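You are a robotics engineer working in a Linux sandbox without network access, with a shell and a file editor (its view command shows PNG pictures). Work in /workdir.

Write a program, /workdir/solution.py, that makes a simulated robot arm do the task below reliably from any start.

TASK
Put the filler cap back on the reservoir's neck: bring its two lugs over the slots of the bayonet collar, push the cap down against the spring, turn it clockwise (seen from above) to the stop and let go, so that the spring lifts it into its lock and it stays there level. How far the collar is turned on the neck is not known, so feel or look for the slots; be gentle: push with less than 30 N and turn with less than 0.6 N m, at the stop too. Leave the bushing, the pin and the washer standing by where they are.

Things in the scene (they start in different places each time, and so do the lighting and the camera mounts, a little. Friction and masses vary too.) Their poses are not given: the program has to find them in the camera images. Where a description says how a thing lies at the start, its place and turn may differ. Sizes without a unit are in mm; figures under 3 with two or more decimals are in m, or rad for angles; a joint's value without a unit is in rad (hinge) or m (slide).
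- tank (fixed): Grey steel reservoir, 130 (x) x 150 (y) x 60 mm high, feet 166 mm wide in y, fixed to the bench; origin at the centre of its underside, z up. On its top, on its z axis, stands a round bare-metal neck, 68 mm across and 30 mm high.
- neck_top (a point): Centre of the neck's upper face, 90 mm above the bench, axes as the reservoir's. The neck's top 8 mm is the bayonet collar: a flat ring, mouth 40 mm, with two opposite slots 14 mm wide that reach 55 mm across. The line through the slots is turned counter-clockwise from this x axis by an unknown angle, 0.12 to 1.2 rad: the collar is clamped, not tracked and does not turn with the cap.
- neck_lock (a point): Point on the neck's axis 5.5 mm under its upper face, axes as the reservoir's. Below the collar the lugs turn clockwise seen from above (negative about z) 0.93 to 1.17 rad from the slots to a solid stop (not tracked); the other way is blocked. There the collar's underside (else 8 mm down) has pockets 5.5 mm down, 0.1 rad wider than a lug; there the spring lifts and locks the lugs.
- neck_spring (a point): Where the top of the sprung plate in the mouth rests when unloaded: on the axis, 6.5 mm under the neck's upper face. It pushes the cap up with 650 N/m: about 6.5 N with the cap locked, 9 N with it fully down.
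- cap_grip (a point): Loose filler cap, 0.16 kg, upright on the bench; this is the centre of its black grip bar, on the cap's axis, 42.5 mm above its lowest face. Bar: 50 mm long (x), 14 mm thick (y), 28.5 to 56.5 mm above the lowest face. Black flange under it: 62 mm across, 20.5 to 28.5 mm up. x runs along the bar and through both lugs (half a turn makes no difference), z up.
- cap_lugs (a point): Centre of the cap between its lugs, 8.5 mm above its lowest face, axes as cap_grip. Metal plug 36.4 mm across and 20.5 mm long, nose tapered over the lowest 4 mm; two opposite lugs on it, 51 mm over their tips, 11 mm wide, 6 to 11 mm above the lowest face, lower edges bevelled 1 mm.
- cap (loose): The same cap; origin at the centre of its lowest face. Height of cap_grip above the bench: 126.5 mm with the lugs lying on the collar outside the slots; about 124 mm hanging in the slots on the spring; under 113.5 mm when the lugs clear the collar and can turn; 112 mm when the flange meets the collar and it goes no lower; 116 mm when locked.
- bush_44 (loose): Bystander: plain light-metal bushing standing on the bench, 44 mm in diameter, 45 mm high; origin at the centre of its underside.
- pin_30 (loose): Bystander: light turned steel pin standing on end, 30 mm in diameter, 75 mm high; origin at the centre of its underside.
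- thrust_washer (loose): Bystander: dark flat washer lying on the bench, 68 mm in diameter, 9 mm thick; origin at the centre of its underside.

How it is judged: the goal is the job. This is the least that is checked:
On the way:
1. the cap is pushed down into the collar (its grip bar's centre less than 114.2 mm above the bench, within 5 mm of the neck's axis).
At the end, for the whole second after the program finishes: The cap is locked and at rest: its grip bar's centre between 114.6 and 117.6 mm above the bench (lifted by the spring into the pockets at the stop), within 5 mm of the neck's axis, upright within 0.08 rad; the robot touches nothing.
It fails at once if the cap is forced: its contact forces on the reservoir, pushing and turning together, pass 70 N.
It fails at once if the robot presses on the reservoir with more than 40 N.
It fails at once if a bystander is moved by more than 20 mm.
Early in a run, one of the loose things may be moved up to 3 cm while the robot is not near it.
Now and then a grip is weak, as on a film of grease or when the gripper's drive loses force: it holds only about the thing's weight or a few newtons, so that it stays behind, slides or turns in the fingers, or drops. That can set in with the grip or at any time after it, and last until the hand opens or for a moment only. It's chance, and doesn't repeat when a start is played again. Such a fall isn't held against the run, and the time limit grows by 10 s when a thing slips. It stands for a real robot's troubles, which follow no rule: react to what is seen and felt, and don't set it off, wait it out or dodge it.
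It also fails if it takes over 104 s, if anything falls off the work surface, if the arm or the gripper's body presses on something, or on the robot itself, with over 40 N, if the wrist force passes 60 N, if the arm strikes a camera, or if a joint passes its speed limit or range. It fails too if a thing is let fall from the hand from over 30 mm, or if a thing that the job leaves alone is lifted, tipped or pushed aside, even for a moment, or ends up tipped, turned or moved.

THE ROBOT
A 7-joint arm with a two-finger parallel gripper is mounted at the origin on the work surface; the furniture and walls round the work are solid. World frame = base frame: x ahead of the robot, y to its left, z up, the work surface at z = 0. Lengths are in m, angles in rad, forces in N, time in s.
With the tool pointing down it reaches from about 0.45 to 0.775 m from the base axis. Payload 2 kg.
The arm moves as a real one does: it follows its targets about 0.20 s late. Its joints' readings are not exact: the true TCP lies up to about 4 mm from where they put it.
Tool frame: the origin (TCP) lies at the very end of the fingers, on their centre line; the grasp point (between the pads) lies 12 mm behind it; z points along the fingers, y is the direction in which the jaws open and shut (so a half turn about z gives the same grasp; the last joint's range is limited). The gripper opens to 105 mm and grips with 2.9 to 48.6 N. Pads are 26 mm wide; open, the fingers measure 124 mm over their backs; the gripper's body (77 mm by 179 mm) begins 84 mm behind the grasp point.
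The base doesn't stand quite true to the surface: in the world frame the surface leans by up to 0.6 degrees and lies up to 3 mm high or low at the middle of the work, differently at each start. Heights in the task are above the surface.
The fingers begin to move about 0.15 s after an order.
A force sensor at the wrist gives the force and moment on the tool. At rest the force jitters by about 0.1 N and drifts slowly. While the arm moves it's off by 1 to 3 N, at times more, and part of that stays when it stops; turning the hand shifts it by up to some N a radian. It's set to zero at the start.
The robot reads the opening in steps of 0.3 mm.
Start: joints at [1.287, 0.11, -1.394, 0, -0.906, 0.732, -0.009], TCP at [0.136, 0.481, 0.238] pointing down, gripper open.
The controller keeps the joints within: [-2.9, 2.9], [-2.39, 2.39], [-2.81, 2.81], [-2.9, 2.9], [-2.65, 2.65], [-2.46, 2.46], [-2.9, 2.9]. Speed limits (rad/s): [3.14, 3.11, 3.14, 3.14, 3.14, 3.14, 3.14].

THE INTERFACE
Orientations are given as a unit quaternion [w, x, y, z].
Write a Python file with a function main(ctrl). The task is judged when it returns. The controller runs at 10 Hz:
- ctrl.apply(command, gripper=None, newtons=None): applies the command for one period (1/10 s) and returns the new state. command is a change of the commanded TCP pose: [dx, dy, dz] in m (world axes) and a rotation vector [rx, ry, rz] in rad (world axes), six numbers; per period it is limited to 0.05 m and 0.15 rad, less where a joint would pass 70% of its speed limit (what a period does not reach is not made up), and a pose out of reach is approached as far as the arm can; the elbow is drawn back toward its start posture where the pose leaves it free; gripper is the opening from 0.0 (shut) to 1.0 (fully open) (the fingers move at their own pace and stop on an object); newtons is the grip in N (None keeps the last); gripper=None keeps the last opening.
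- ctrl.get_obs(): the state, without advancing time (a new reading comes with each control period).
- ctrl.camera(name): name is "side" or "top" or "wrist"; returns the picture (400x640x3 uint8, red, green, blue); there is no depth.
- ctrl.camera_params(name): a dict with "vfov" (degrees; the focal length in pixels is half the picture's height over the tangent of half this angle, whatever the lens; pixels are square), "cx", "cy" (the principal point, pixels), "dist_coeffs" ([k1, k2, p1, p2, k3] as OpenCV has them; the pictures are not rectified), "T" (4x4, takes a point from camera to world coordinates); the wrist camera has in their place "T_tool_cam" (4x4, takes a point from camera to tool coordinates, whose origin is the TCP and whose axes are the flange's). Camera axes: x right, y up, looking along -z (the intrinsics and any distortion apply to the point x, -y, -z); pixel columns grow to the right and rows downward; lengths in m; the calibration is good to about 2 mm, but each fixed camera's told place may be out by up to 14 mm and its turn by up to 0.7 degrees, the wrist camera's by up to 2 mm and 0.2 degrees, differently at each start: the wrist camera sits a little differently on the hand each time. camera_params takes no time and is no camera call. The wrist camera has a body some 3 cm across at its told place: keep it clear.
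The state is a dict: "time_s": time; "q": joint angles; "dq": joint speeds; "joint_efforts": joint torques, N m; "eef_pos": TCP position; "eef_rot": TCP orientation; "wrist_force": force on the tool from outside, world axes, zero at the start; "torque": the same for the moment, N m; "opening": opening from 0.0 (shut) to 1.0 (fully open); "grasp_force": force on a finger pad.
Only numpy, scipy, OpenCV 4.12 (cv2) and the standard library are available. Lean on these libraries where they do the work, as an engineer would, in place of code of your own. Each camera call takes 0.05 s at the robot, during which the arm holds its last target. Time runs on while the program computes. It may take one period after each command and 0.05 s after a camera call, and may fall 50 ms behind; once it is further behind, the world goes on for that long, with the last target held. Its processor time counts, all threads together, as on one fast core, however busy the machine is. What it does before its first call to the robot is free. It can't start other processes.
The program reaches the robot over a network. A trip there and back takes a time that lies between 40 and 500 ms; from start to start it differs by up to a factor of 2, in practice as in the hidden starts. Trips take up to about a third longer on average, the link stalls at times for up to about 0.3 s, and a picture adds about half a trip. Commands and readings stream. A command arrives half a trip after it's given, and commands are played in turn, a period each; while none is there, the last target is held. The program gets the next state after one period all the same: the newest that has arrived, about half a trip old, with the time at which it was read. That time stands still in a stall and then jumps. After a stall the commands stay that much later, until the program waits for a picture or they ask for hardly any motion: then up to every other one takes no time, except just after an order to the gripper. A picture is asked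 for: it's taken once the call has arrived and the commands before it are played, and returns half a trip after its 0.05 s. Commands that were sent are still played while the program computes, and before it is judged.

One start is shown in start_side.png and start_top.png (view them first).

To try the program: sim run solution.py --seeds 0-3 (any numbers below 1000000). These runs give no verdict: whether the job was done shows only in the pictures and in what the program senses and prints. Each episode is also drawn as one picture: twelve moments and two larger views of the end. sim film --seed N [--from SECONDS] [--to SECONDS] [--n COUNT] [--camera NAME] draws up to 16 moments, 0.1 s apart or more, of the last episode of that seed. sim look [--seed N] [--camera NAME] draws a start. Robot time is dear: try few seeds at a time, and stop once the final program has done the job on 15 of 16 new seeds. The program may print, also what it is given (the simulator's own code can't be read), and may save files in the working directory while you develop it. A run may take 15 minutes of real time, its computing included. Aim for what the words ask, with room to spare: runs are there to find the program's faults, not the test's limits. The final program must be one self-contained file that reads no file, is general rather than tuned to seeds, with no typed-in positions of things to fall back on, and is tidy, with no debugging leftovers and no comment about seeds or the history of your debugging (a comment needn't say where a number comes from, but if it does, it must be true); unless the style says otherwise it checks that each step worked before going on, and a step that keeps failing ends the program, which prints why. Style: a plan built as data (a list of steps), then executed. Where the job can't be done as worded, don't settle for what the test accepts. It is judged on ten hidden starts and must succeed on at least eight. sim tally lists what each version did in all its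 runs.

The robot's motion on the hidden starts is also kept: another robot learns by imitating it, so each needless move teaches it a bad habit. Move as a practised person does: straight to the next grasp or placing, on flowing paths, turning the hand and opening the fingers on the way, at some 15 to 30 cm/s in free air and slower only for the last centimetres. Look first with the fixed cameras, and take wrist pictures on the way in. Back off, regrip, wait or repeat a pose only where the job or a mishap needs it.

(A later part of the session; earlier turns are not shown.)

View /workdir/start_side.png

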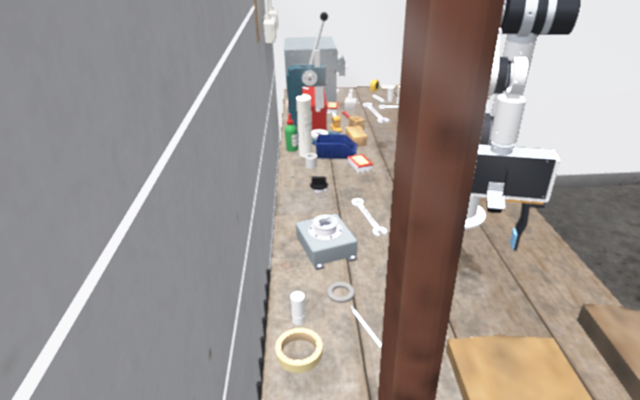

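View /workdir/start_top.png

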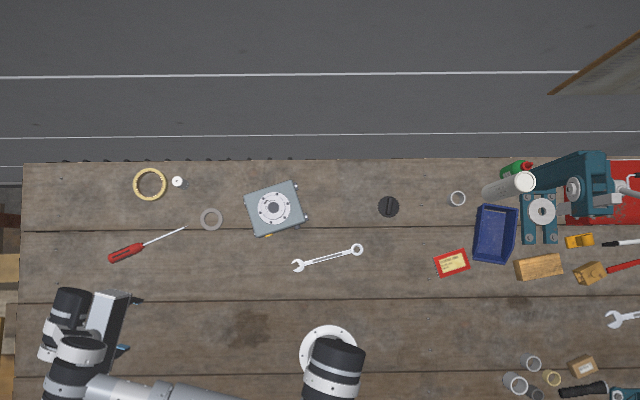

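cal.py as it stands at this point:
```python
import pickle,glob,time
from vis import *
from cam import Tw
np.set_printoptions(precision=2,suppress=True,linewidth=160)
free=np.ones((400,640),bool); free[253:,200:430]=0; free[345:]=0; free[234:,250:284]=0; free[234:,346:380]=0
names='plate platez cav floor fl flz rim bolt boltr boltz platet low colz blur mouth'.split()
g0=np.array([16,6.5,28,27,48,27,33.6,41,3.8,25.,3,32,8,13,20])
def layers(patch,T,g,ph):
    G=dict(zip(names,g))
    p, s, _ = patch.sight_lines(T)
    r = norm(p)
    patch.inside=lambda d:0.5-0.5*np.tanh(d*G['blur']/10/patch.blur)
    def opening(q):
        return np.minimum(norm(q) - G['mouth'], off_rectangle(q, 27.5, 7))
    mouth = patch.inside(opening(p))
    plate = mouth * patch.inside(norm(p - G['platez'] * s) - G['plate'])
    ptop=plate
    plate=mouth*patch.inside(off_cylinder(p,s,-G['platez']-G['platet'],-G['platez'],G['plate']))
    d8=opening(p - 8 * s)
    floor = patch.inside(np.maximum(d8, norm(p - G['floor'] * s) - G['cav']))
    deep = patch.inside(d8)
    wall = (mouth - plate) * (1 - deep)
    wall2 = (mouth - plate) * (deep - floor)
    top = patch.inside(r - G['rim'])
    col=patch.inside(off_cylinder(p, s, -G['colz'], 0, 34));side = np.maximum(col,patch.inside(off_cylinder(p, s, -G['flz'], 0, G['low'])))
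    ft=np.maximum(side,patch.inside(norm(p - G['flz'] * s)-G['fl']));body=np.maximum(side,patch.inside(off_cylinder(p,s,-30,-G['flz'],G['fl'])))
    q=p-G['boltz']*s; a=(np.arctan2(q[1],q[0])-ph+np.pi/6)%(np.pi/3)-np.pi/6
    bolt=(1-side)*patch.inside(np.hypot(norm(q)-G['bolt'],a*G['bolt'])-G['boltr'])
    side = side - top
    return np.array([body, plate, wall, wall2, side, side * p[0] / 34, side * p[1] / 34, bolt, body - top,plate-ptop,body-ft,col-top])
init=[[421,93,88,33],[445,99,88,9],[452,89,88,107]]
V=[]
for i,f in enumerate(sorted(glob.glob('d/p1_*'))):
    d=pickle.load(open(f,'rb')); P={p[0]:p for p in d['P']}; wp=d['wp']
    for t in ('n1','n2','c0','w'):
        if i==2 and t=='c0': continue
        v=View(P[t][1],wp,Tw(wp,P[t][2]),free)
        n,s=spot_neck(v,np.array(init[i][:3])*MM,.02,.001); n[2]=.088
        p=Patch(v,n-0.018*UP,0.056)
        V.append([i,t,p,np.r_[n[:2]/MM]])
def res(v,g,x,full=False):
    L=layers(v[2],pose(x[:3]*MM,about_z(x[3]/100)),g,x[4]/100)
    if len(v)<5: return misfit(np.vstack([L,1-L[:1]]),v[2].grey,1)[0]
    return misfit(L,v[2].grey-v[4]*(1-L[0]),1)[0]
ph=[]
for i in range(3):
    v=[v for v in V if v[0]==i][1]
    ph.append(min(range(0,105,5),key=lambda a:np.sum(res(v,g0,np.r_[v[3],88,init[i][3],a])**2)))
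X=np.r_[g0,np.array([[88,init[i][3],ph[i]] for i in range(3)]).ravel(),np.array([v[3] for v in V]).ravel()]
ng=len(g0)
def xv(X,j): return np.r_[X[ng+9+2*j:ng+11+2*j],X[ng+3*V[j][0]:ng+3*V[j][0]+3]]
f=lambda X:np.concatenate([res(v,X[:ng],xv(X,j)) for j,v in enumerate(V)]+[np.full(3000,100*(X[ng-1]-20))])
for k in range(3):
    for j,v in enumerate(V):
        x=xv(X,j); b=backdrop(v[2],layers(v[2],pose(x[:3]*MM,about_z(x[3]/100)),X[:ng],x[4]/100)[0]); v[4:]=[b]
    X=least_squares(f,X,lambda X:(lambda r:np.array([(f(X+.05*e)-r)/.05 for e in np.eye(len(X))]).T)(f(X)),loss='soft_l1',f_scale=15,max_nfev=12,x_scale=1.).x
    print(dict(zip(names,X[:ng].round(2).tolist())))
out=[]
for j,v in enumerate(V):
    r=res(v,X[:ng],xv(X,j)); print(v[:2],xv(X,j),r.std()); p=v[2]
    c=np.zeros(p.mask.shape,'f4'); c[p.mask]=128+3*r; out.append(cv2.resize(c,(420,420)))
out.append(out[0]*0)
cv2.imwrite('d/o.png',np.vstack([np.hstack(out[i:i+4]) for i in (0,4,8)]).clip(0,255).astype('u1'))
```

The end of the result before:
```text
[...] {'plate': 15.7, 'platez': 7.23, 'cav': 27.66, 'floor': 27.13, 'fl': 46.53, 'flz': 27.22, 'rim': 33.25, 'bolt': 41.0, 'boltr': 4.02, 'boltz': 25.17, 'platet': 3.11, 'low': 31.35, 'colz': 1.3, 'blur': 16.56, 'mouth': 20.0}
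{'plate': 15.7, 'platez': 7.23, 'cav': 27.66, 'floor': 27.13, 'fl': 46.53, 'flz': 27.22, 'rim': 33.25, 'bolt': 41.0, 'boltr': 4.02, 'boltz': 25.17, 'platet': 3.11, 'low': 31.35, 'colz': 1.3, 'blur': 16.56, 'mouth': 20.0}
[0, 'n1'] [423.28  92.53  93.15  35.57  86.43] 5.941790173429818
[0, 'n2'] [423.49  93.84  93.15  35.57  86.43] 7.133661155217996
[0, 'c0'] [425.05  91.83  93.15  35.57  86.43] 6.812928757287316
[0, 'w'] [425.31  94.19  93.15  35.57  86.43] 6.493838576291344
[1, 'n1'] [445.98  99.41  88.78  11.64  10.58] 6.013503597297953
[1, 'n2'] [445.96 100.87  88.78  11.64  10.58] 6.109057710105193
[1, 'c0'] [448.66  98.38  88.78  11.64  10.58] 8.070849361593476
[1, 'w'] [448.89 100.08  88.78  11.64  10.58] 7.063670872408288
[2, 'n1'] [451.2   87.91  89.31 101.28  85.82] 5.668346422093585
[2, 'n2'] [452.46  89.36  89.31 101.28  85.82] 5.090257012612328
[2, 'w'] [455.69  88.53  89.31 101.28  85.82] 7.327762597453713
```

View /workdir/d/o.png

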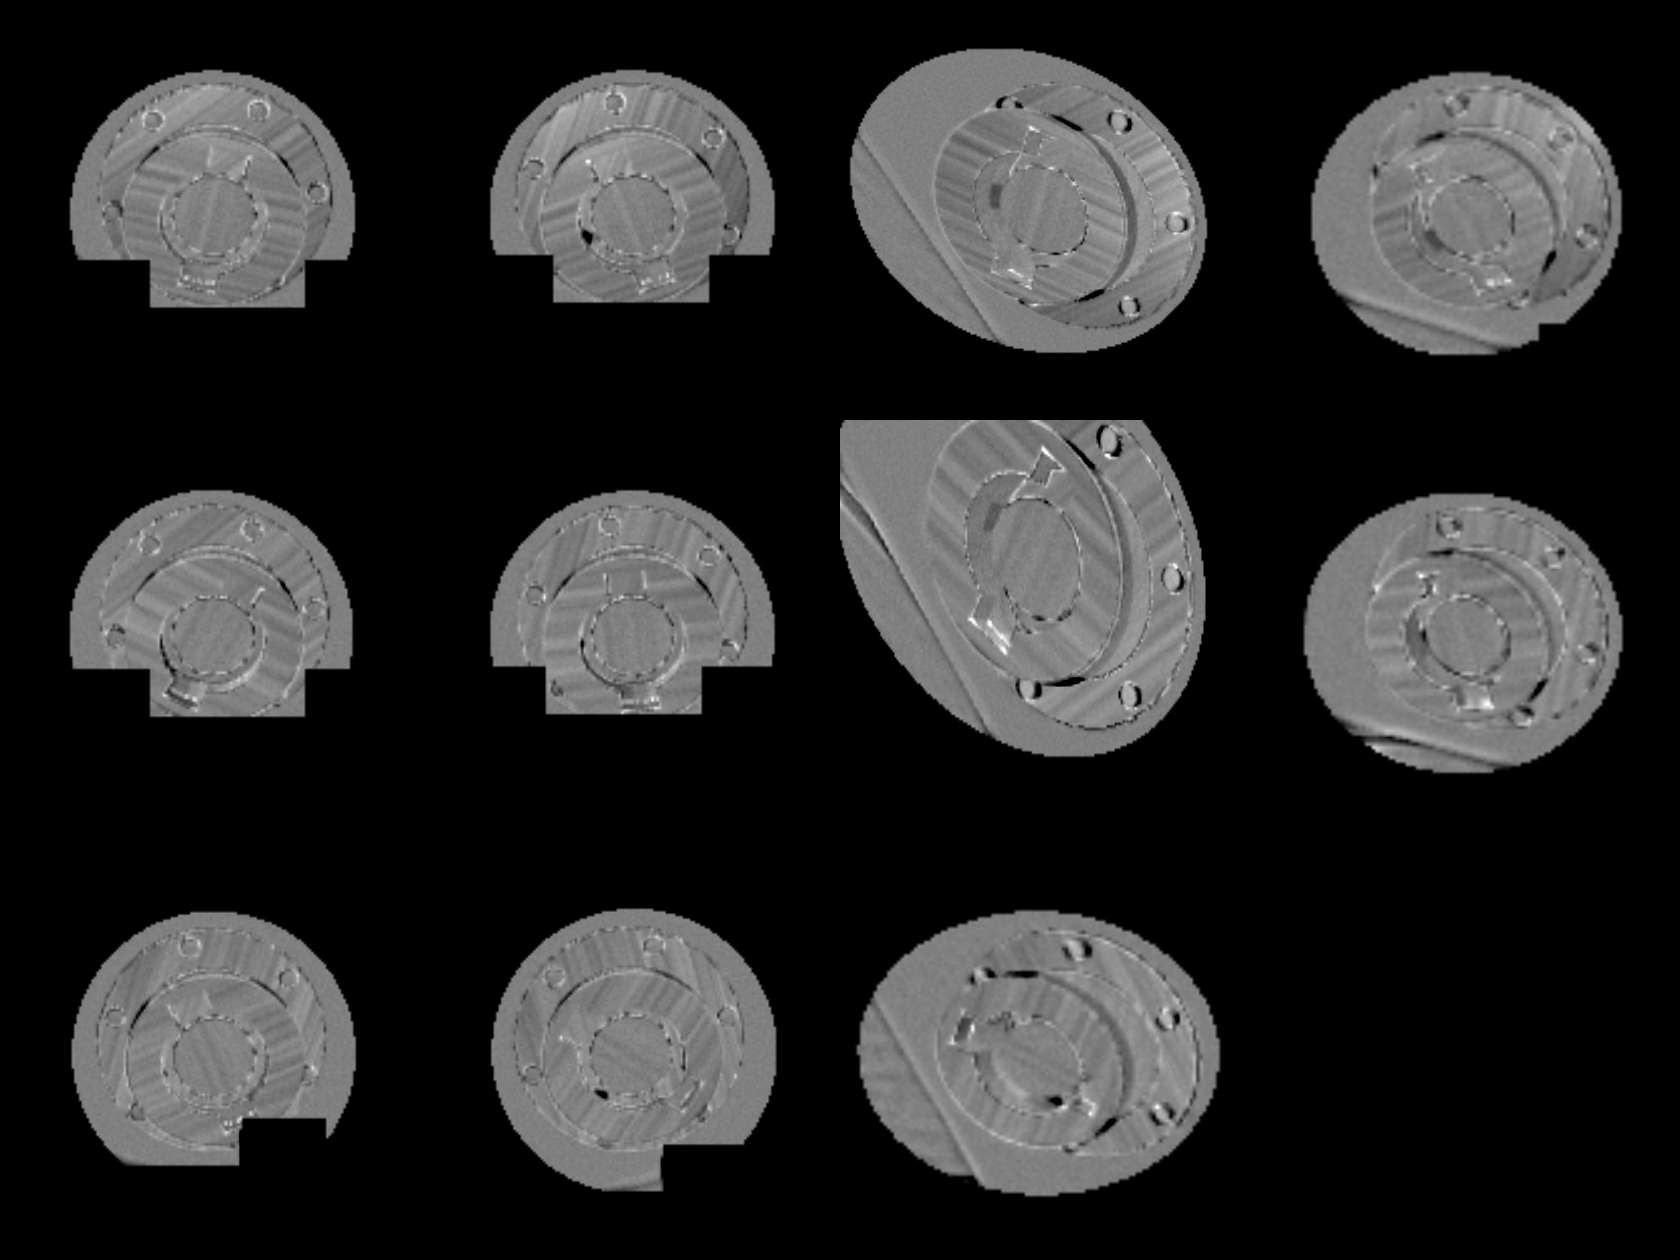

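```bash
cd /workdir; python - <<'E'
s=open('cal.py').read()
s=s.replace("off_cylinder(p, s, -G['colz'], 0, 34))","off_cylinder(p, s, -G['colz'], -1, 34))")
s=s.replace("    side = side - top\n","    side=np.maximum(side,top);cham=np.maximum(top,patch.inside(norm(p-s)-34));side = side - top\n")
s=s.replace("col-top])","np.maximum(col,top)-top,cham-top])").replace("27,33.6,41,3.8,25.,3,32,8,13,20","27,33,41,4,25.,3,31.4,8,16,20").replace("[16,6.5,28,27,48","[15.7,7,27.7,27,46.5")
open('cal.py','w').write(s)
E
OMP_NUM_THREADS=1 python cal.py
```

```text
{'plate': 15.68, 'platez': 7.27, 'cav': 27.63, 'floor': 27.12, 'fl': 46.43, 'flz': 27.42, 'rim': 33.13, 'bolt': 40.97, 'boltr': 4.02, 'boltz': 25.22, 'platet': 3.15, 'low': 31.27, 'colz': 7.77, 'blur': 16.53, 'mouth': 20.0}
{'plate': 15.69, 'platez': 7.26, 'cav': 27.63, 'floor': 27.1, 'fl': 46.47, 'flz': 27.42, 'rim': 33.11, 'bolt': 40.98, 'boltr': 4.02, 'boltz': 25.2, 'platet': 3.14, 'low': 31.27, 'colz': 7.74, 'blur': 16.41, 'mouth': 20.0}
{'plate': 15.69, 'platez': 7.26, 'cav': 27.63, 'floor': 27.1, 'fl': 46.47, 'flz': 27.42, 'rim': 33.11, 'bolt': 40.98, 'boltr': 4.02, 'boltz': 25.2, 'platet': 3.14, 'low': 31.27, 'colz': 7.74, 'blur': 16.41, 'mouth': 20.0}
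[0, 'n1'] [423.29  92.52  93.28  35.57  86.44] 5.418973471109471
[0, 'n2'] [423.49  93.83  93.28  35.57  86.44] 6.711260325557549
[0, 'c0'] [425.12  91.74  93.28  35.57  86.44] 5.6888919499903805
[0, 'w'] [425.36  94.09  93.28  35.57  86.44] 5.755771110676222
[1, 'n1'] [445.99  99.41  88.9   11.62  10.61] 5.4791308132501095
[1, 'n2'] [445.97 100.87  88.9   11.62  10.61] 5.563129620064112
[1, 'c0'] [448.69  98.29  88.9   11.62  10.61] 6.849286486319555
[1, 'w'] [448.93 100.    88.9   11.62  10.61] 6.4805177315572084
[2, 'n1'] [451.18  87.91  89.39 101.3   85.79] 5.13108063424634
[2, 'n2'] [452.41  89.35  89.39 101.3   85.79] 4.735653693712037
[2, 'w'] [455.75  88.43  89.39 101.3   85.79] 6.497451796183537
```

```bash
cd /workdir; cat > part_a.py <<'E'
"""Put the filler cap back on the reservoir's bayonet neck.

The top camera finds the cap and the neck roughly, the wrist camera finds them
exactly on the way in, and the wrist force guides the push and the turn.
The job is the list PLAN at the end of this file.
"""
from collections import namedtuple

import cv2
import numpy as np
from scipy.interpolate import BPoly
from scipy.optimize import least_squares
from scipy.spatial.transform import Rotation, Slerp

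cv2.setNumThreads(1)

MM = 1e-3
PERIOD = 0.1
X, Y, UP = np.eye(3)

# The parts: heights above the bench or above the cap's lowest face.
NECK_TOP = 0.090
FLANGE_TOP = 0.0285
BAR_CENTRE = 0.0425
BAR_THICKNESS = 0.014


def pose(position, rotation=None):
    T = np.eye(4)
    T[:3, 3] = position
    if rotation is not None:
        T[:3, :3] = rotation.as_matrix()
    return T


def rotation_of(T):
    return Rotation.from_matrix(T[:3, :3])


def about(axis, angle):
    return Rotation.from_rotvec(angle * axis)


def shifted(T, offset):
    return pose(offset) @ T


def turned(T, rotation, pivot):
    return pose(pivot, rotation) @ pose(-pivot) @ T


def point(T, local):
    return T[:3, 3] + T[:3, :3] @ local


def heading(T):
    return np.arctan2(T[1, 0], T[0, 0])


def nearest(angle, wanted):
    """The angle that is the same, give or take half turns, and closest to the wanted one."""
    return angle + np.pi * np.round((wanted - angle) / np.pi)


# ---------------------------------------------------------------- seeing

class View:
    """A picture, where it was taken from, and which of its pixels show the scene."""

    def __init__(self, image, params, T):
        self.image = image.astype(np.float32)
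        self.grey = cv2.transform(self.image, np.full((1, 3), 1 / 3))
        self.free = np.ones(self.grey.shape, np.uint8)
        self.focal = image.shape[0] / 2 / np.tan(np.radians(params["vfov"]) / 2)
        self.K = np.array([[self.focal, 0, params["cx"]], [0, self.focal, params["cy"]], [0, 0, 1]])
        self.dist = np.asarray(params["dist_coeffs"], float)
        self.axes, self.eye = T[:3, :3] * [1, -1, -1], T[:3, 3]

    def project(self, points):
        local = (np.reshape(points, (-1, 3)) - self.eye) @ self.axes
        return cv2.projectPoints(local, np.zeros(3), np.zeros(3), self.K, self.dist)[0].reshape(-1, 2)

    def rays(self, pixels):
        xy = cv2.undistortPoints(pixels.astype(float).reshape(-1, 1, 2), self.K, self.dist).reshape(-1, 2)
        rays = np.c_[xy, np.ones(len(xy))] @ self.axes.T
        return rays / np.linalg.norm(rays, axis=1, keepdims=True)

    def pixel_size(self, at):
        return (at - self.eye) @ self.axes[:, 2] / self.focal

    def hide(self, points):
        """Ignore whatever lies within the outline of these points."""
        cv2.fillConvexPoly(self.free, cv2.convexHull(np.round(self.project(points)).astype(np.int32)), 0)

    def plan_view(self, centre, half, cell):
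        """The level plane through centre as seen from above: colours, visibility, x and y."""
        grid = cell * np.arange(-round(half / cell), round(half / cell) + 1)
        corner = centre + [grid[0], grid[0], 0] - self.eye
        to_camera = self.axes.T @ np.c_[cell * X, cell * Y, corner]
        maps = cv2.initUndistortRectifyMap(self.K, self.dist, np.linalg.inv(to_camera), np.eye(3),
                                           (len(grid), len(grid)), cv2.CV_32FC1)
        colours = cv2.remap(self.image, *maps, cv2.INTER_LINEAR, borderMode=cv2.BORDER_REPLICATE)
        seen = cv2.remap(self.free, *maps, cv2.INTER_NEAREST).astype(np.float32)
        return colours, seen, *np.meshgrid(centre[0] + grid, centre[1] + grid)


class Patch:
    """The pixels that look at a ball round one part, to compare a model of the part with."""

    def __init__(self, view, centre, radius):
        self.eye = view.eye
        self.sharpness = np.float32(1.5 * MM / view.pixel_size(centre))
        middle, reach = view.project(centre)[0][::-1], 1.4 * radius / view.pixel_size(centre)
        low = np.clip(middle - reach, 0, np.subtract(view.grey.shape, 2)).astype(int)
        high = np.clip(middle + reach, low + 2, view.grey.shape).astype(int)
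        box = np.s_[low[0]:high[0], low[1]:high[1]]
        rows, cols = np.mgrid[box]
        rays = view.rays(np.c_[cols.ravel(), rows.ravel()])
        near = np.linalg.norm(np.cross(rays, centre - view.eye), axis=1) < radius
        self.mask = near.reshape(rows.shape) & (view.free[box] > 0)
        self.rays = np.ascontiguousarray(rays[self.mask.ravel()].T, np.float32)
        self.grey = view.grey[box][self.mask]

    def sight_lines(self, T):
        """In the part's frame, in mm: each pixel's line passes (x, y) = p + z * s at height z."""
        eye = (T[:3, :3].T @ (self.eye - T[:3, 3]) / MM).astype(np.float32)
        d = T[:3, :3].T.astype(np.float32) @ self.rays
        s = d[:2] / np.where(np.abs(d[2]) < 1e-3, 1e-3, d[2])
        return eye[:2, None] - eye[2] * s, s

    def inside(self, distance):
        """Share of each pixel that lies inside an outline, from its distance to it."""
        return 0.5 - 0.5 * np.tanh(distance * self.sharpness)

    def backdrop(self, body):
        """What would be seen without the part: its surroundings, continued inward."""
        grey, known = np.zeros((2,) + self.mask.shape, np.float32)
        grey[self.mask], known[self.mask] = self.grey, body < 0.01
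        known = cv2.erode(known, np.ones((3, 3)))

        def spread(a):
            return cv2.GaussianBlur(a, (0, 0), 1.5) + 0.01 * cv2.GaussianBlur(a, (0, 0), 6) + 1e-5 * a.mean()
        return (spread(grey * known) / (spread(known) + 1e-12))[self.mask]


def length(p):
    return np.sqrt(p[0] * p[0] + p[1] * p[1])


def off_rectangle(p, x, y):
    return np.maximum(np.abs(p[0]) - x, np.abs(p[1]) - y)


def off_cylinder(p, s, low, high, radius):
    z = np.clip(-(p[0] * s[0] + p[1] * s[1]) / (s[0] * s[0] + s[1] * s[1] + 1e-9), low, high)
    return length(p + z * s) - radius


def off_box(p, s, low, high, x, y):
    mid, sweep = p + (low + high) / 2 * s, np.abs(s) * (high - low) / 2
    across = np.abs(mid[0] * s[1] - mid[1] * s[0]) - x * np.abs(s[1]) - y * np.abs(s[0])
    return np.maximum(off_rectangle(mid, x + sweep[0], y + sweep[1]), across / (length(s) + 1e-9))


def neck_faces(patch, T, bolt_angle):
    """The neck's outline, then its faces; T is on its top, x along the slots. Sizes in mm."""
    p, s = patch.sight_lines(T)
    inside = patch.inside

    def opening(q):
        return np.minimum(length(q) - 20, off_rectangle(q, 27.5, 7))
    mouth = inside(opening(p))
    plate_top = mouth * inside(length(p - 7.2 * s) - 15.7)
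    plate = mouth * inside(off_cylinder(p, s, -10.4, -7.2, 15.7))
    under = opening(p - 8 * s)
    through, floor = inside(under), inside(np.maximum(under, length(p - 27.1 * s) - 27.6))
    top = inside(length(p) - 33.1)
    chamfer = np.maximum(top, inside(length(p - s) - 34))
    collar = np.maximum(top, inside(off_cylinder(p, s, -7.8, -1, 34)))
    neck = np.maximum(collar, inside(off_cylinder(p, s, -27.4, 0, 31.3)))
    foot_top = np.maximum(neck, inside(length(p - 27.4 * s) - 46.5))
    body = np.maximum(neck, inside(off_cylinder(p, s, -30, -27.4, 46.5)))
    q = p - 25.2 * s
    along = 41 * np.arcsin(np.sin(3 * (np.arctan2(q[1], q[0]) - np.float32(bolt_angle)))) / 3
    bolts = (1 - neck) * inside(length((length(q) - 41, along)) - 4)
    side = neck - top
    return np.array([body, top, plate, plate_top, (mouth - plate) * (1 - through), (mouth - plate) * (through - floor),
                     chamfer - top, collar - top, side, side * p[0] / 34, side * p[1] / 34, body - foot_top, bolts])


def cap_faces(patch, T):
    """The cap's outline, then its faces; T is on its lowest face. Sizes in mm."""
    p, s = patch.sight_lines(T)
    inside = patch.inside
    bar = inside(off_box(p, s, 28.5, 56, 25, 7))
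    bar_top = inside(off_rectangle(p + 56 * s, 24, 6))
    flange = inside(off_cylinder(p, s, 20.5, 28.5, 30.7))
    flange_top = inside(length(p + 28.5 * s) - 30.2)
    body = np.maximum(bar, flange)
    q = (p + 28.5 * s) * body / 31
    return np.array([body, bar - bar_top, bar_top, (flange - flange_top) * (1 - bar), q[0], q[1]])


class Match:
    """Fits a model's parameters x (mm and 0.01 rad) to a patch. Each face's shade is left free."""

    def __init__(self, patch, faces, x, noise):
        self.patch, self.faces, self.noise = patch, faces, noise
        self.x = np.array(x, float)
        self.weight = np.ones_like(patch.grey)
        self.backdrop = patch.backdrop(faces(self.x)[0])

    def misfit(self, x):
        faces = self.faces(x)
        A, b = faces * self.weight, (self.patch.grey - self.backdrop * (1 - faces[0])) * self.weight
        self.shades = np.linalg.solve((A @ A.T).astype(float) + 0.3 * np.eye(len(A)), A @ b)
        return (b - self.shades.astype(np.float32) @ A) / self.noise

    def scan(self, index, values):
        tries = np.tile(self.x, (len(values), 1))
        tries[:, index] = values
        self.x = min(tries, key=lambda x: np.sum(self.misfit(x) ** 2))

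    def refine(self, spread, rounds=3):
        """Improve the parameters whose spread (how far they may lie from zero) is not zero."""
        free = np.flatnonzero(spread)
        spread = np.asarray(spread, float)[free]

        def residuals(v):
            self.x[free] = v
            return np.r_[self.misfit(self.x), v / spread]

        def jacobian(v):
            base = residuals(v)
            return np.array([residuals(v + step) - base for step in 0.1 * np.eye(len(v))]).T / 0.1
        self.x[free] = least_squares(residuals, self.x[free], jacobian, method="lm", max_nfev=rounds, ftol=1e-3).x
        self.backdrop = self.patch.backdrop(self.faces(self.x)[0])
        self.weight = np.ones_like(self.weight)
        self.weight = 1 / np.sqrt(1 + self.misfit(self.x) ** 2)

    def quality(self):
        """Share of the picture's variation, on and next to the part, that the model explains."""
        near = self.faces(self.x)[0] > 1e-4
        if near.sum() < 100:
            return 0.0
        error = self.noise * self.misfit(self.x) / self.weight
        return 1 - np.mean(error[near] ** 2) / (np.var(self.patch.grey[near]) + 1)


Found = namedtuple("Found", "pose quality")
ANY = 1e3


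def fit_neck(view, centre, height_spread):
    patch = Patch(view, centre - 0.018 * UP, 0.054)
    if len(patch.grey) < 300:
        return Found(pose(centre), 0.0)

    def place(x):
        return pose(centre + x[:3] * MM, about(UP, x[3] / 100))
    match = Match(patch, lambda x: neck_faces(patch, place(x), x[4] / 100), np.zeros(5), noise=20)
    match.scan(4, np.arange(0, 105, 13))
    match.refine([ANY, ANY, 0, 0, ANY])
    match.scan(3, np.arange(-90, 224, 16))
    for _ in range(2):
        match.refine([ANY, ANY, height_spread, ANY, ANY])
    return Found(place(match.x), match.quality())


def fit_standing_cap(view, centre, height_spread):
    patch = Patch(view, centre + 0.03 * UP, 0.046)
    if len(patch.grey) < 300:
        return Found(pose(centre), 0.0)

    def place(x):
        return pose(centre + x[:3] * MM, about(UP, x[3] / 100))
    match = Match(patch, lambda x: cap_faces(patch, place(x)), np.zeros(4), noise=6)
    match.refine([ANY, ANY, height_spread, 0], rounds=4)
    for _ in range(2):
        match.scan(3, np.arange(0, 314, 10))
        match.refine([ANY, ANY, height_spread, ANY])
    return Found(place(match.x), match.quality())


def fit_held_cap(view, expected):
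    """Between the pads the cap can shift along its bar and its axis, and swing about the jaws' line."""
    patch = Patch(view, point(expected, 0.025 * UP), 0.055)

    def place(x):
        return expected @ turned(pose(x[:3] * MM), about(Y, x[3] / 100), BAR_CENTRE * UP)
    match = Match(patch, lambda x: cap_faces(patch, place(x)), np.zeros(4), noise=6)
    match.refine([ANY, ANY, 0, 0], rounds=5)
    for _ in range(2):
        match.refine([ANY, ANY, 3, 1], rounds=4)
    return Found(place(match.x), match.quality())


def ring_mean(image, seen, inner, outer, cell):
    n = int(outer / cell) + 1
    r = cell * np.hypot(*np.mgrid[-n:n + 1, -n:n + 1])
    kernel = ((r >= inner) & (r < outer)).astype(np.float32)
    return cv2.filter2D(image * seen, -1, kernel) / (cv2.filter2D(seen, -1, kernel) + 1)


def best_spot(score, allowed, x, y, z):
    k = np.where(allowed, score, -np.inf).argmax()
    return np.array([x.flat[k], y.flat[k], z])


def spot_neck(view, around, half, cell):
    """A dark plate in a bright ring, on a colourless ground."""
    colours, seen, x, y = view.plan_view(np.r_[around[:2], NECK_TOP - 0.007], half + 0.05, cell)
    grey = colours.mean(axis=2)
    score = ring_mean(grey, seen, 0.022, 0.034, cell) - ring_mean(grey, seen, 0, 0.013, cell)
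    score -= 2 * ring_mean(np.abs(colours[..., 0] - colours[..., 2]), seen, 0, 0.05, cell)
    near = off_rectangle((x - around[0], y - around[1]), half, half) < 0
    return best_spot(score, near & (seen > 0), x, y, NECK_TOP)


def spot_cap(view, around, half, cell, level=0.0):
    """A black disc on a lighter ground."""
    colours, seen, x, y = view.plan_view(np.r_[around[:2], level + FLANGE_TOP], half + 0.045, cell)
    light = np.log(colours.max(axis=2) + 20)
    score = ring_mean(light, seen, 0.034, 0.044, cell) - ring_mean(light, seen, 0, 0.029, cell)
    near = off_rectangle((x - around[0], y - around[1]), half, half) < 0
    return best_spot(score, near & (seen > 0), x, y, level)


E
cat > part_t.py <<'E'
class Arm:
    def __init__(self, ctrl):
        self.ctrl = ctrl
        self.obs = ctrl.get_obs()
        self.target = self.pose
    @property
    def pose(self):
        return pose(self.obs["eef_pos"], Rotation.from_quat(self.obs["eef_rot"], scalar_first=True))
    def step(self, T, opening=None, newtons=None):
        turn = (rotation_of(T) * rotation_of(self.target).inv()).as_rotvec()
        self.obs = self.ctrl.apply(np.r_[T[:3, 3] - self.target[:3, 3], turn], gripper=None if opening is None else opening/0.105, newtons=newtons)
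        self.target = T
    def move(self, goal, via=(), speed=.25, opening=None):
        pts=np.array([self.target[:3,3],*via,goal[:3,3]]); c=BPoly(pts[:,None,:],[0,1])
        L=np.linalg.norm(np.diff(c(np.linspace(0,1,30)),axis=0),axis=1).sum()
        sl=Slerp([0,1],Rotation.concatenate([rotation_of(self.target),rotation_of(goal)]))
        N=int(max(6,L/speed*14,(rotation_of(goal)*rotation_of(self.target).inv()).magnitude()/.07))
        for i in range(1,N+1):
            u=i/N;u=u*u*(3-2*u); self.step(pose(c(u),sl(u)),opening)
    def hold(self,n,**k):
        for i in range(n): self.step(self.target,**k)
    def look(self):
        im=self.ctrl.camera('wrist'); self.obs=self.ctrl.get_obs(); p=self.ctrl.camera_params('wrist')
        v=View(im,p,self.pose@p['T_tool_cam']); v.free[250:,232:385]=0; v.free[345:]=0
        g=self.obs['opening']*.105/2
        for sg in (-1,1):
            v.hide([point(self.pose,np.array([x,sg*y,z])) for x in (-.015,.015) for y,z in ((g-.002,0),(g+.012,0),(g-.002,-.03),(g+.03,-.07))])
        return v
def main(ctrl):
    np.set_printoptions(precision=4,suppress=True,linewidth=160)
    arm=Arm(ctrl); p=ctrl.camera_params('top'); top=View(ctrl.camera('top'),p,p['T'])
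    W=np.array([.5,0,0])
    neck=fit_neck(top,spot_neck(top,W,.3,.002),0); cap=fit_standing_cap(top,spot_cap(top,W,.3,.002),0)
    print(neck.pose[:3,3],heading(neck.pose),neck.quality,cap.pose[:3,3],heading(cap.pose),cap.quality)
    th=nearest(heading(neck.pose),.66)
    G=pose((FLANGE_TOP+.005)*UP,about(Y,np.pi))
    def upr(T,a): return pose(T[:3,3],about(UP,nearest(heading(T),a)))
    c=upr(cap.pose,th); L=c@pose([-.02,0,.09])@G
    arm.move(L,[np.array([.38,.42,.24]),L[:3,3]+[0,.15,.1]],opening=.045); arm.hold(4); v=arm.look()
    cap=fit_standing_cap(v,spot_cap(v,c[:3,3],.05,.001),4); print(cap.pose[:3,3],heading(cap.pose),cap.quality)
    c=upr(cap.pose,heading(c)); assert c[0,3]<.505
    arm.move(c@G,[c[:3,3]+.09*UP],speed=.1); arm.hold(2); arm.hold(8,opening=0,newtons=30)
    n=pose(neck.pose[:3,3],about(UP,th)); L=shifted(n,[0,-.075,.02])@G
    arm.move(L,[c[:3,3]+.15*UP]); arm.hold(5); v=arm.look()
    held=fit_held_cap(v,arm.pose@np.linalg.inv(G)); G2=np.linalg.inv(held.pose)@arm.pose; print(G2,held.quality)
    v.hide([point(held.pose,np.array([.034*np.cos(a),.034*np.sin(a),z])) for a in np.arange(0,6.3,.3) for z in (.02,.03)])
    neck=fit_neck(v,spot_neck(v,n[:3,3],.04,.001),4); print(neck.pose[:3,3],heading(neck.pose),neck.quality)
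    G[:3,3]=G2[:3,3]
    n=upr(neck.pose,th)
    arm.move(shifted(n,.005*UP)@G,[n[:3,3]+.055*UP],speed=.1); arm.hold(6); arm.look()
    f0=arm.obs['wrist_force'].copy(); t0=arm.obs['torque'].copy()
    def log(tag):
        o=arm.obs; print(tag,'%.2f'%o['time_s'],(1e3*((arm.target@np.linalg.inv(G))[:3,3]-n[:3,3])).round(1),(1e3*((arm.pose@np.linalg.inv(G))[:3,3]-n[:3,3])).round(2),round(heading(arm.target@np.linalg.inv(G))-heading(n),3),round(heading(arm.pose@np.linalg.inv(G))-heading(n),3),(o['wrist_force']-f0).round(1),(o['torque']-t0).round(2),round(o['opening']*105,1),round(o['grasp_force'],1))
    for i in range(90):
        arm.step(shifted(arm.target,-.0005*UP)); log('d')
        if np.linalg.norm(arm.obs['wrist_force']-f0)>14: break
    for i in range(8): arm.hold(1); log('h')
    if (arm.pose@np.linalg.inv(G))[2,3]-n[2,3]<-.015:
      for i in range(90):
        arm.step(turned(arm.target,about(UP,-.06 if i<14 else -.01),n[:3,3])); log('t')
        if i>18 and abs(arm.obs['torque'][2]-t0[2])>.25: break
      for i in range(6): arm.hold(1); log('h')
      for i in range(10): arm.hold(1,newtons=12); log('w')
      for i in range(14): arm.step(shifted(arm.target,.0005*UP)); log('u')
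    arm.hold(6,opening=.04); arm.move(shifted(arm.target,.06*UP)); arm.hold(4); arm.look()
E
cat > rec.py <<'E'

import pickle as _pk, time as _tm, traceback as _tb
_main = main
class _Rec:
    def __init__(s,c): s.c=c; s.L=[]; s.P=[]; s.o=c.get_obs(); s.q0=s.o['q'].copy()
    def apply(s,cmd,gripper=None,newtons=None):
        o=s.c.apply(cmd,gripper=gripper,newtons=newtons); s.L.append((np.array(cmd),gripper,newtons,o)); return o
    def get_obs(s): return s.c.get_obs()
    def camera_params(s,n): return s.c.camera_params(n)
    def camera(s,n):
        im=s.c.camera(n); s.P.append((n,im,s.c.camera_params(n),s.c.get_obs(),len(s.L))); return im
def main(ctrl):
    r=_Rec(ctrl)
    try: _main(r)
    except Exception: print(_tb.format_exc())
    finally:
        name='r_%d'%(_tm.time()*1000%1e9); print('REC',name)
        _pk.dump(dict(L=r.L,P=r.P,o=r.o),open('/workdir/d/%s.pkl'%name,'wb'))
E
cat part_a.py part_t.py rec.py > dev.py; sim run dev.py --seeds 1
```

```text
seed 1: ran (26.57 s, 0.46 s of it while the program computed)
  peaks (forces smoothed over 0.04 s; joint_speed as a share of its limit): {'wrist_N': 40.39, 'joint_speed': 0.24}
  printed:
    [0.4416 0.1047 0.09  ] 1.0201820536879873 -6.1607633 [ 0.4477 -0.2232  0.    ] 0.6435034363858101 0.96359676
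    [ 0.4794 -0.2542  0.0016] 3.124124942580875 0.86155933
    [[-1.     -0.      0.0066 -0.0006]
     [ 0.      1.     -0.     -0.0021]
     [-0.0066  0.     -1.      0.032 ]
     [ 0.      0.      0.      1.    ]] 0.8856476
    [0.4514 0.0865 0.089 ] 1.0139615509194566 0.97044194
    d 12.73 [0.  0.  4.5] [0.07 0.43 5.77] 0.0 -0.0 [-0.  -0.1 -0.1] [ 0.   -0.01  0.  ] 13.7 30.0
    d 12.83 [0. 0. 4.] [-0.03  0.42  5.7 ] 0.0 -0.0 [-0.  -0.  -0.3] [0.01 0.   0.01] 13.7 30.0
    d 12.93 [0.  0.  3.5] [0.51 0.52 5.57] 0.0 -0.0 [ 0.5  0.2 -0.2] [ 0.   -0.02 -0.  ] 13.7 30.0
    d 13.03 [0. 0. 3.] [0.37 0.5  5.24] 0.0 -0.0 [ 0.  -0.  -0.1] [-0.  0.  0.] 13.7 30.0
    d 13.13 [0.  0.  2.5] [0.24 0.46 4.75] 0.0 -0.0 [0.1 0.  0. ] [-0.01 -0.01  0.01] 13.7 30.0
    d 13.23 [0. 0. 2.] [0.19 0.46 4.27] 0.0 -0.0 [ 0.3 -0.1 -0.3] [0. 0. 0.] 13.7 30.0
    d 13.33 [0.  0.  1.5] [0.15 0.46 3.77] 0.0 -0.0 [ 0.3  0.1 -0.4] [ 0. -0.  0.] 13.7 30.0
    d 13.43 [0. 0. 1.] [0.14 0.46 3.28] 0.0 -0.0 [ 0.  -0.  -0.4] [0. 0. 0.] 13.7 30.0
    d 13.53 [0.  0.  0.5] [0.13 0.46 2.79] 0.0 -0.0 [ 0.1  0.1 -0.3] [-0. -0.  0.] 13.7 30.0
    d 13.63 [ 0.  0. -0.] [0.11 0.45 2.27] 0.0 -0.0 [ 0.1 -0.3 -0.6] [-0.   -0.    0.01] 13.7 30.0
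    d 13.73 [ 0.   0.  -0.5] [0.12 0.45 1.78] 0.0 -0.0 [ 0.1  0.  -0.4] [ 0.01 -0.    0.  ] 13.7 30.0
    d 13.83 [ 0.  0. -1.] [0.11 0.45 1.29] 0.0 -0.0 [ 0.5 -0.2 -0.2] [0.   0.01 0.  ] 13.7 30.0
    d 13.93 [ 0.   0.  -1.5] [0.18 0.46 1.05] 0.0 -0.0 [-0.2  0.2  2.1] [-0.02  0.11  0.  ] 13.7 30.0
    d 14.03 [ 0.  0. -2.] [0.36 0.49 0.72] 0.0 -0.0 [-0.2  0.   3.2] [-0.05  0.14 -0.01] 13.7 30.0
    d 14.13 [ 0.   0.  -2.5] [0.59 0.5  0.19] 0.0 -0.0 [ 0.3  1.3 -0.6] [ 0.31 -0.1  -0.  ] 13.7 30.0
    d 14.23 [ 0.  0. -3.] [ 0.92  0.57 -0.69] 0.0 -0.0 [0.9 1.8 1.4] [ 0.44 -0.18  0.  ] 13.7 30.0
    d 14.33 [ 0.   0.  -3.5] [ 0.96  0.57 -0.95] 0.0 -0.0 [0.7 1.9 3.4] [ 0.46 -0.12 -0.  ] 13.7 30.0
    d 14.43 [ 0.  0. -4.] [ 0.99  0.59 -1.17] 0.0 -0.0 [0.6 2.5 5.4] [ 0.49 -0.07 -0.01] 13.7 30.0
    d 14.53 [ 0.   0.  -4.5] [ 1.22  0.67 -1.99] 0.0 -0.0 [1.6 3.9 1.9] [ 0.87 -0.39  0.  ] 13.7 30.0
    d 14.63 [ 0.  0. -5.] [ 1.33  0.71 -2.43] 0.0 -0.0 [2.1 4.2 3.7] [ 1.01 -0.38 -0.  ] 13.7 30.0
    d 14.73 [ 0.   0.  -5.5] [ 1.33  0.71 -2.75] 0.0 -0.0 [2.  4.8 4.4] [ 1.06 -0.45  0.01] 13.7 30.0
    d 14.83 [ 0.  0. -6.] [ 1.33  0.73 -3.22] 0.0 -0.0 [2.3 4.8 4.9] [ 1.12 -0.45  0.01] 13.7 30.0
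    d 14.93 [ 0.   0.  -6.5] [ 1.36  0.73 -3.66] 0.0 -0.0 [1.9 5.  5.4] [ 1.15 -0.42  0.01] 13.7 30.0
    d 15.03 [ 0.  0. -7.] [ 1.37  0.75 -4.08] 0.0 -0.0 [2.1 4.7 5.9] [ 1.16 -0.4   0.01] 13.7 30.0
    d 15.13 [ 0.   0.  -7.5] [ 1.37  0.74 -4.54] 0.0 -0.0 [1.9 4.9 6.2] [ 1.17 -0.37  0.01] 13.7 30.0
    d 15.23 [ 0.  0. -8.] [ 1.38  0.74 -4.99] 0.0 -0.0 [1.6 5.1 6.6] [ 1.17 -0.34  0.01] 13.7 30.0
    d 15.33 [ 0.   0.  -8.5] [ 1.4   0.74 -5.42] 0.0 -0.0 [1.8 5.  6.7] [ 1.19 -0.32  0.02] 13.7 30.0
    d 15.43 [ 0.  0. -9.] [ 1.4   0.74 -5.87] 0.0 -0.0 [1.6 4.9 7.6] [ 1.19 -0.3   0.02] 13.7 30.0
    d 15.53 [ 0.   0.  -9.5] [ 1.4   0.74 -6.33] 0.0 -0.0 [1.6 5.1 7.4] [ 1.18 -0.29  0.01] 13.7 30.0
    d 15.63 [  0.   0. -10.] [ 1.38  0.75 -6.81] 0.0 -0.0 [1.4 4.9 7.5] [ 1.18 -0.27  0.01] 13.7 30.0
    d 15.73 [  0.    0.  -10.5] [ 1.39  0.73 -7.26] 0.0 -0.0 [1.5 5.2 7.8] [ 1.17 -0.24  0.01] 13.7 30.0
    d 15.83 [  0.   0. -11.] [ 1.39  0.73 -7.71] 0.0 -0.0 [1.4 5.  8.3] [ 1.17 -0.23  0.02] 13.7 30.0
    d 15.93 [  0.    0.  -11.5] [ 1.38  0.73 -8.18] 0.0 -0.0 [1.2 5.1 8.7] [ 1.16 -0.22  0.01] 13.7 30.0
    d 16.03 [  0.   0. -12.] [ 1.38  0.74 -8.64] 0.0 -0.0 [0.8 4.8 8.9] [ 1.16 -0.2   0.02] 13.7 30.0
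    d 16.13 [  0.    0.  -12.5] [ 1.39  0.72 -9.1 ] 0.0 -0.0 [0.8 4.8 9.1] [ 1.15 -0.18  0.02] 13.7 30.0
    d 16.23 [  0.   0. -13.] [ 1.38  0.73 -9.56] 0.0 -0.0 [1.  5.  9.5] [ 1.15 -0.15  0.01] 13.7 30.0
    d 16.33 [  0.    0.  -13.5] [  1.38   0.74 -10.02] 0.0 -0.0 [ 1.1  4.9 10. ] [ 1.14 -0.15  0.01] 13.7 30.0
    d 16.43 [  0.   0. -14.] [  1.39   0.73 -10.47] 0.0 -0.0 [ 1.   4.8 10.2] [ 1.13 -0.12  0.02] 13.7 30.0
    d 16.53 [  0.    0.  -14.5] [  1.4    0.75 -10.93] 0.0 -0.0 [ 0.8  4.9 10.3] [ 1.13 -0.11  0.01] 13.7 30.0
    d 16.63 [  0.   0. -15.] [  1.38   0.73 -11.41] 0.0 -0.0 [ 1.   4.8 10.6] [ 1.13 -0.09  0.02] 13.7 30.0
    d 16.73 [  0.    0.  -15.5] [  1.38   0.73 -11.87] 0.0 -0.0 [ 0.9  4.9 11.1] [ 1.12 -0.07  0.01] 13.7 30.0
    d 16.83 [  0.   0. -16.] [  1.37   0.72 -12.33] 0.0 -0.0 [ 0.8  4.8 10.9] [ 1.11 -0.05  0.01] 13.7 30.0
    d 16.93 [  0.    0.  -16.5] [  1.38   0.73 -12.78] 0.0 -0.0 [ 0.9  4.7 11.6] [ 1.11 -0.04  0.01] 13.7 30.0
    d 17.03 [  0.   0. -17.] [  1.37   0.72 -13.25] 0.0 -0.0 [ 0.8  4.5 11.9] [ 1.11 -0.02  0.01] 13.7 30.0
    d 17.13 [  0.    0.  -17.5] [  1.37   0.73 -13.71] 0.0 -0.0 [ 0.4  4.8 12.2] [ 1.11 -0.01  0.01] 13.7 30.0
    d 17.23 [  0.   0. -18.] [  1.38   0.73 -14.17] 0.0 -0.0 [ 0.6  4.6 12.4] [1.11 0.01 0.01] 13.7 30.0
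    d 17.33 [  0.    0.  -18.5] [  1.38   0.73 -14.63] 0.0 -0.0 [ 0.2  4.5 12.3] [1.1  0.03 0.01] 13.7 30.0
    d 17.43 [  0.   0. -19.] [  1.38   0.73 -15.1 ] 0.0 -0.0 [ 0.3  4.7 13. ] [1.09 0.04 0.01] 13.7 30.0
    d 17.53 [  0.    0.  -19.5] [  1.39   0.71 -15.18] 0.0 -0.0 [-0.3  3.8 17.5] [0.97 0.26 0.02] 13.7 30.0
    h 17.63 [  0.    0.  -19.5] [  1.41   0.7  -15.2 ] 0.0 -0.0 [-1.1  3.5 20.6] [0.9  0.44 0.02] 13.7 30.0
    h 17.73 [  0.    0.  -19.5] [  1.42   0.69 -15.23] 0.0 -0.0 [-1.9  3.2 23.5] [0.83 0.59 0.03] 13.7 30.0
    h 17.82 [  0.    0.  -19.5] [  1.41   0.69 -15.25] 0.0 -0.0 [-2.4  2.8 25.3] [0.8  0.72 0.01] 13.7 30.1
    h 17.93 [  0.    0.  -19.5] [  1.42   0.7  -15.25] 0.0 -0.0 [-2.7  2.9 26. ] [0.78 0.77 0.02] 13.7 30.1
    h 18.03 [  0.    0.  -19.5] [  1.41   0.69 -15.25] 0.0 -0.0 [-2.7  2.6 26.3] [0.78 0.79 0.02] 13.7 30.1
    h 18.13 [  0.    0.  -19.5] [  1.43   0.69 -15.24] 0.0 -0.0 [-2.9  2.8 26.4] [0.78 0.79 0.02] 13.7 30.1
    h 18.23 [  0.    0.  -19.5] [  1.43   0.69 -15.25] 0.0 -0.0 [-2.8  2.7 26.3] [0.78 0.8  0.01] 13.7 30.1
    h 18.33 [  0.    0.  -19.5] [  1.42   0.69 -15.24] 0.0 -0.0 [-2.8  2.6 26.2] [0.78 0.81 0.02] 13.7 30.1
    t 18.43 [  0.   -0.  -19.5] [  1.42   0.69 -15.24] -0.06 -0.0 [-3.   2.6 26.2] [0.78 0.82 0.02] 13.7 30.1
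    t 18.53 [ -0.   -0.  -19.5] [  1.42   0.69 -15.25] -0.12 -0.0 [-2.8  2.7 26.5] [0.78 0.81 0.02] 13.7 30.1
    t 18.63 [ -0.    0.  -19.5] [  1.49   0.68 -15.27] -0.18 -0.013 [-2.   1.3 27.6] [0.5  0.63 0.46] 13.7 30.1
    t 18.73 [ -0.   -0.  -19.5] [  1.78   0.72 -15.27] -0.24 -0.05 [-2.2  0.6 28.6] [0.52 0.61 0.46] 13.7 30.1
    t 18.83 [ -0.    0.  -19.5] [  2.15   0.77 -15.27] -0.3 -0.101 [-1.9  0.9 27.6] [0.32 0.55 0.43] 13.7 30.1
    t 18.93 [ -0.    0.  -19.5] [  2.5    0.81 -15.3 ] -0.36 -0.156 [-1.6  0.5 31.2] [0.37 0.58 0.5 ] 13.7 30.2
    t 19.03 [ -0.    0.  -19.5] [  2.84   0.85 -15.28] -0.42 -0.215 [-1.8  1.8 31.3] [0.52 0.47 0.48] 13.7 30.2
    t 19.13 [ -0.    0.  -19.5] [  3.09   0.9  -15.29] -0.48 -0.274 [-1.1 -0.3 31.4] [0.28 0.38 0.48] 13.7 30.1
    t 19.23 [ -0.    0.  -19.5] [  3.35   0.91 -15.3 ] -0.54 -0.333 [-0.4  0.5 33.3] [0.34 0.45 0.53] 13.7 30.2
    t 19.33 [ -0.    0.  -19.5] [  3.6   0.9 -15.3] -0.6 -0.393 [-1.4  1.4 34.7] [0.48 0.43 0.54] 13.7 30.2
    t 19.43 [ -0.    0.  -19.5] [  3.84   0.93 -15.31] -0.66 -0.453 [-0.8  0.9 35.6] [0.25 0.35 0.56] 13.7 30.2
    t 19.53 [ -0.    0.  -19.5] [  4.05   0.89 -15.31] -0.72 -0.513 [-0.6  0.3 36.4] [0.27 0.32 0.58] 13.7 30.2
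    t 19.63 [ -0.    0.  -19.5] [  4.26   0.86 -15.33] -0.78 -0.573 [-1.2  1.1 37.8] [0.33 0.32 0.59] 13.7 30.2
    t 19.73 [ -0.    0.  -19.5] [  4.44   0.82 -15.34] -0.84 -0.633 [-1.4  1.5 38.9] [0.43 0.31 0.62] 14.0 30.2
    t 19.83 [ -0.    0.  -19.5] [  4.67   0.79 -15.34] -0.85 -0.693 [-0.7  1.  40.3] [0.24 0.37 0.64] 14.0 30.2
    t 19.93 [ -0.    0.  -19.5] [  4.83   0.74 -15.37] -0.86 -0.753 [-1.3  0.7 39.9] [0.19 0.23 0.65] 14.0 30.2
    t 20.03 [ -0.    0.  -19.5] [  4.97   0.67 -15.37] -0.87 -0.799 [-1.4  1.2 39.6] [0.23 0.22 0.64] 14.0 30.2
    t 20.13 [ -0.    0.  -19.5] [  5.06   0.64 -15.37] -0.88 -0.828 [-1.8  1.  40.1] [0.13 0.3  0.64] 14.0 30.2
    t 20.23 [ -0.    0.  -19.5] [  5.13   0.62 -15.37] -0.89 -0.846 [-1.   1.3 39.7] [0.12 0.26 0.63] 14.0 30.2
    t 20.33 [ -0.    0.  -19.5] [  5.16   0.6  -15.37] -0.9 -0.859 [-1.   0.6 39.3] [0.12 0.23 0.62] 14.0 30.2
    h 20.43 [ -0.    0.  -19.5] [  5.19   0.59 -15.4 ] -0.9 -0.87 [-1.3  0.9 41.7] [0.13 0.26 0.67] 14.0 30.2
    h 20.53 [ -0.    0.  -19.5] [  5.21   0.59 -15.4 ] -0.9 -0.881 [-0.8  0.5 40.4] [0.07 0.15 0.65] 14.0 30.2
    h 20.63 [ -0.    0.  -19.5] [  5.25   0.58 -15.39] -0.9 -0.889 [-0.7  0.  40.1] [0.04 0.12 0.64] 14.0 30.2
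    h 20.73 [ -0.    0.  -19.5] [  5.25   0.58 -15.4 ] -0.9 -0.892 [-0.7 -0.  40.3] [0.03 0.12 0.64] 14.0 30.2
    h 20.83 [ -0.    0.  -19.5] [  5.26   0.59 -15.39] -0.9 -0.894 [-0.7 -0.2 40.2] [0.03 0.12 0.66] 14.0 30.2
    h 20.93 [ -0.    0.  -19.5] [  5.25   0.58 -15.4 ] -0.9 -0.895 [-0.6 -0.  40.1] [0.01 0.11 0.67] 14.0 30.2
    w 21.03 [ -0.    0.  -19.5] [  5.25   0.57 -15.4 ] -0.9 -0.895 [-0.8  0.1 40. ] [0.02 0.11 0.68] 14.0 30.2
    w 21.13 [ -0.    0.  -19.5] [  4.87   0.51 -16.5 ] -0.9 -0.898 [ 1.8  1.4 20.6] [ 0.24 -0.57  0.26] 14.0 12.0
    w 21.23 [ -0.    0.  -19.5] [  4.46   0.44 -17.32] -0.9 -0.898 [ 2.5  1.5 21.1] [ 0.33 -0.66  0.26] 14.0 12.0
    w 21.33 [ -0.    0.  -19.5] [  3.48   0.3  -18.16] -0.9 -0.899 [1.3 2.1 0.9] [ 0.51 -0.14  0.03] 14.0 6.3
    w 21.43 [ -0.    0.  -19.5] [  0.98  -0.09 -20.02] -0.9 -0.899 [-0.9  3.1  1.2] [0.72 0.07 0.03] 14.0 4.4
    w 21.53 [ -0.    0.  -19.5] [  0.77  -0.13 -20.18] -0.9 -0.899 [-1.2  3.2  1.4] [0.73 0.08 0.03] 14.0 4.4
    w 21.63 [ -0.    0.  -19.5] [  0.44  -0.18 -20.21] -0.9 -0.899 [-0.6  3.3  1.4] [0.78 0.05 0.03] 14.0 4.4
    w 21.73 [ -0.    0.  -19.5] [  0.06  -0.25 -20.26] -0.9 -0.899 [-0.8  3.4  1.7] [0.83 0.04 0.03] 14.0 4.4
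    w 21.83 [ -0.    0.  -19.5] [ -0.13  -0.28 -20.28] -0.9 -0.899 [-0.8  3.8  1.6] [0.86 0.05 0.03] 14.0 4.4
    w 21.93 [ -0.    0.  -19.5] [ -0.26  -0.29 -20.29] -0.9 -0.899 [-0.8  4.   1.2] [0.87 0.04 0.03] 14.0 4.4
    u 22.03 [ -0.   0. -19.] [ -0.35  -0.32 -20.3 ] -0.9 -0.899 [-0.9  4.1  1.2] [0.89 0.05 0.03] 14.0 4.4
    u 22.13 [ -0.    0.  -18.5] [ -0.4   -0.31 -20.32] -0.9 -0.899 [-0.7  4.1  1.2] [0.89 0.05 0.04] 14.0 4.4
    u 22.23 [ -0.   0. -18.] [ -0.47  -0.33 -20.32] -0.9 -0.899 [-0.7  4.   1.3] [0.89 0.05 0.03] 14.0 4.4
    u 22.32 [ -0.    0.  -17.5] [ -0.99  -0.41 -20.04] -0.9 -0.899 [-1.1  4.2  0.6] [0.94 0.09 0.04] 14.0 4.4
    u 22.43 [ -0.   0. -17.] [ -1.31  -0.44 -19.45] -0.9 -0.899 [-0.9  3.5  1. ] [0.85 0.1  0.04] 14.0 4.4
    u 22.53 [ -0.    0.  -16.5] [ -1.59  -0.42 -19.06] -0.9 -0.899 [-0.9  2.8  1. ] [0.63 0.07 0.04] 14.0 4.4
    u 22.63 [ -0.   0. -16.] [ -1.87  -0.45 -18.77] -0.9 -0.899 [-1.   2.7  1. ] [0.68 0.06 0.03] 14.0 4.4
    u 22.73 [ -0.    0.  -15.5] [ -2.25  -0.43 -18.52] -0.9 -0.899 [-0.8  1.1  0.6] [0.35 0.01 0.05] 14.0 4.4
    u 22.82 [ -0.   0. -15.] [ -1.96  -0.37 -17.66] -0.9 -0.899 [-0.7  1.1  1. ] [0.3  0.07 0.05] 14.0 4.4
    u 22.93 [ -0.    0.  -14.5] [ -0.91  -0.21 -16.37] -0.9 -0.899 [-0.5  0.8  1.2] [0.17 0.05 0.05] 14.0 4.4
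    u 23.03 [ -0.   0. -14.] [ -0.39  -0.14 -15.49] -0.9 -0.899 [-0.8  0.3  0.6] [0.1  0.03 0.05] 14.0 4.4
    u 23.12 [ -0.    0.  -13.5] [ -0.15  -0.1  -14.87] -0.9 -0.899 [-1.   0.2  0.5] [0.06 0.02 0.05] 14.0 4.4
    u 23.23 [ -0.   0. -13.] [ -0.    -0.02 -14.22] -0.9 -0.899 [-0.4 -1.   1. ] [-0.19 -0.02  0.06] 14.0 4.4
    u 23.33 [ -0.    0.  -12.5] [  0.04   0.02 -13.67] -0.9 -0.9 [-0.8 -1.4  1. ] [-0.33 -0.03  0.06] 14.0 4.4
    REC r_219063741
seed 1 drawn, picture: /workdir/pics/film_12_1.png
1 run
```

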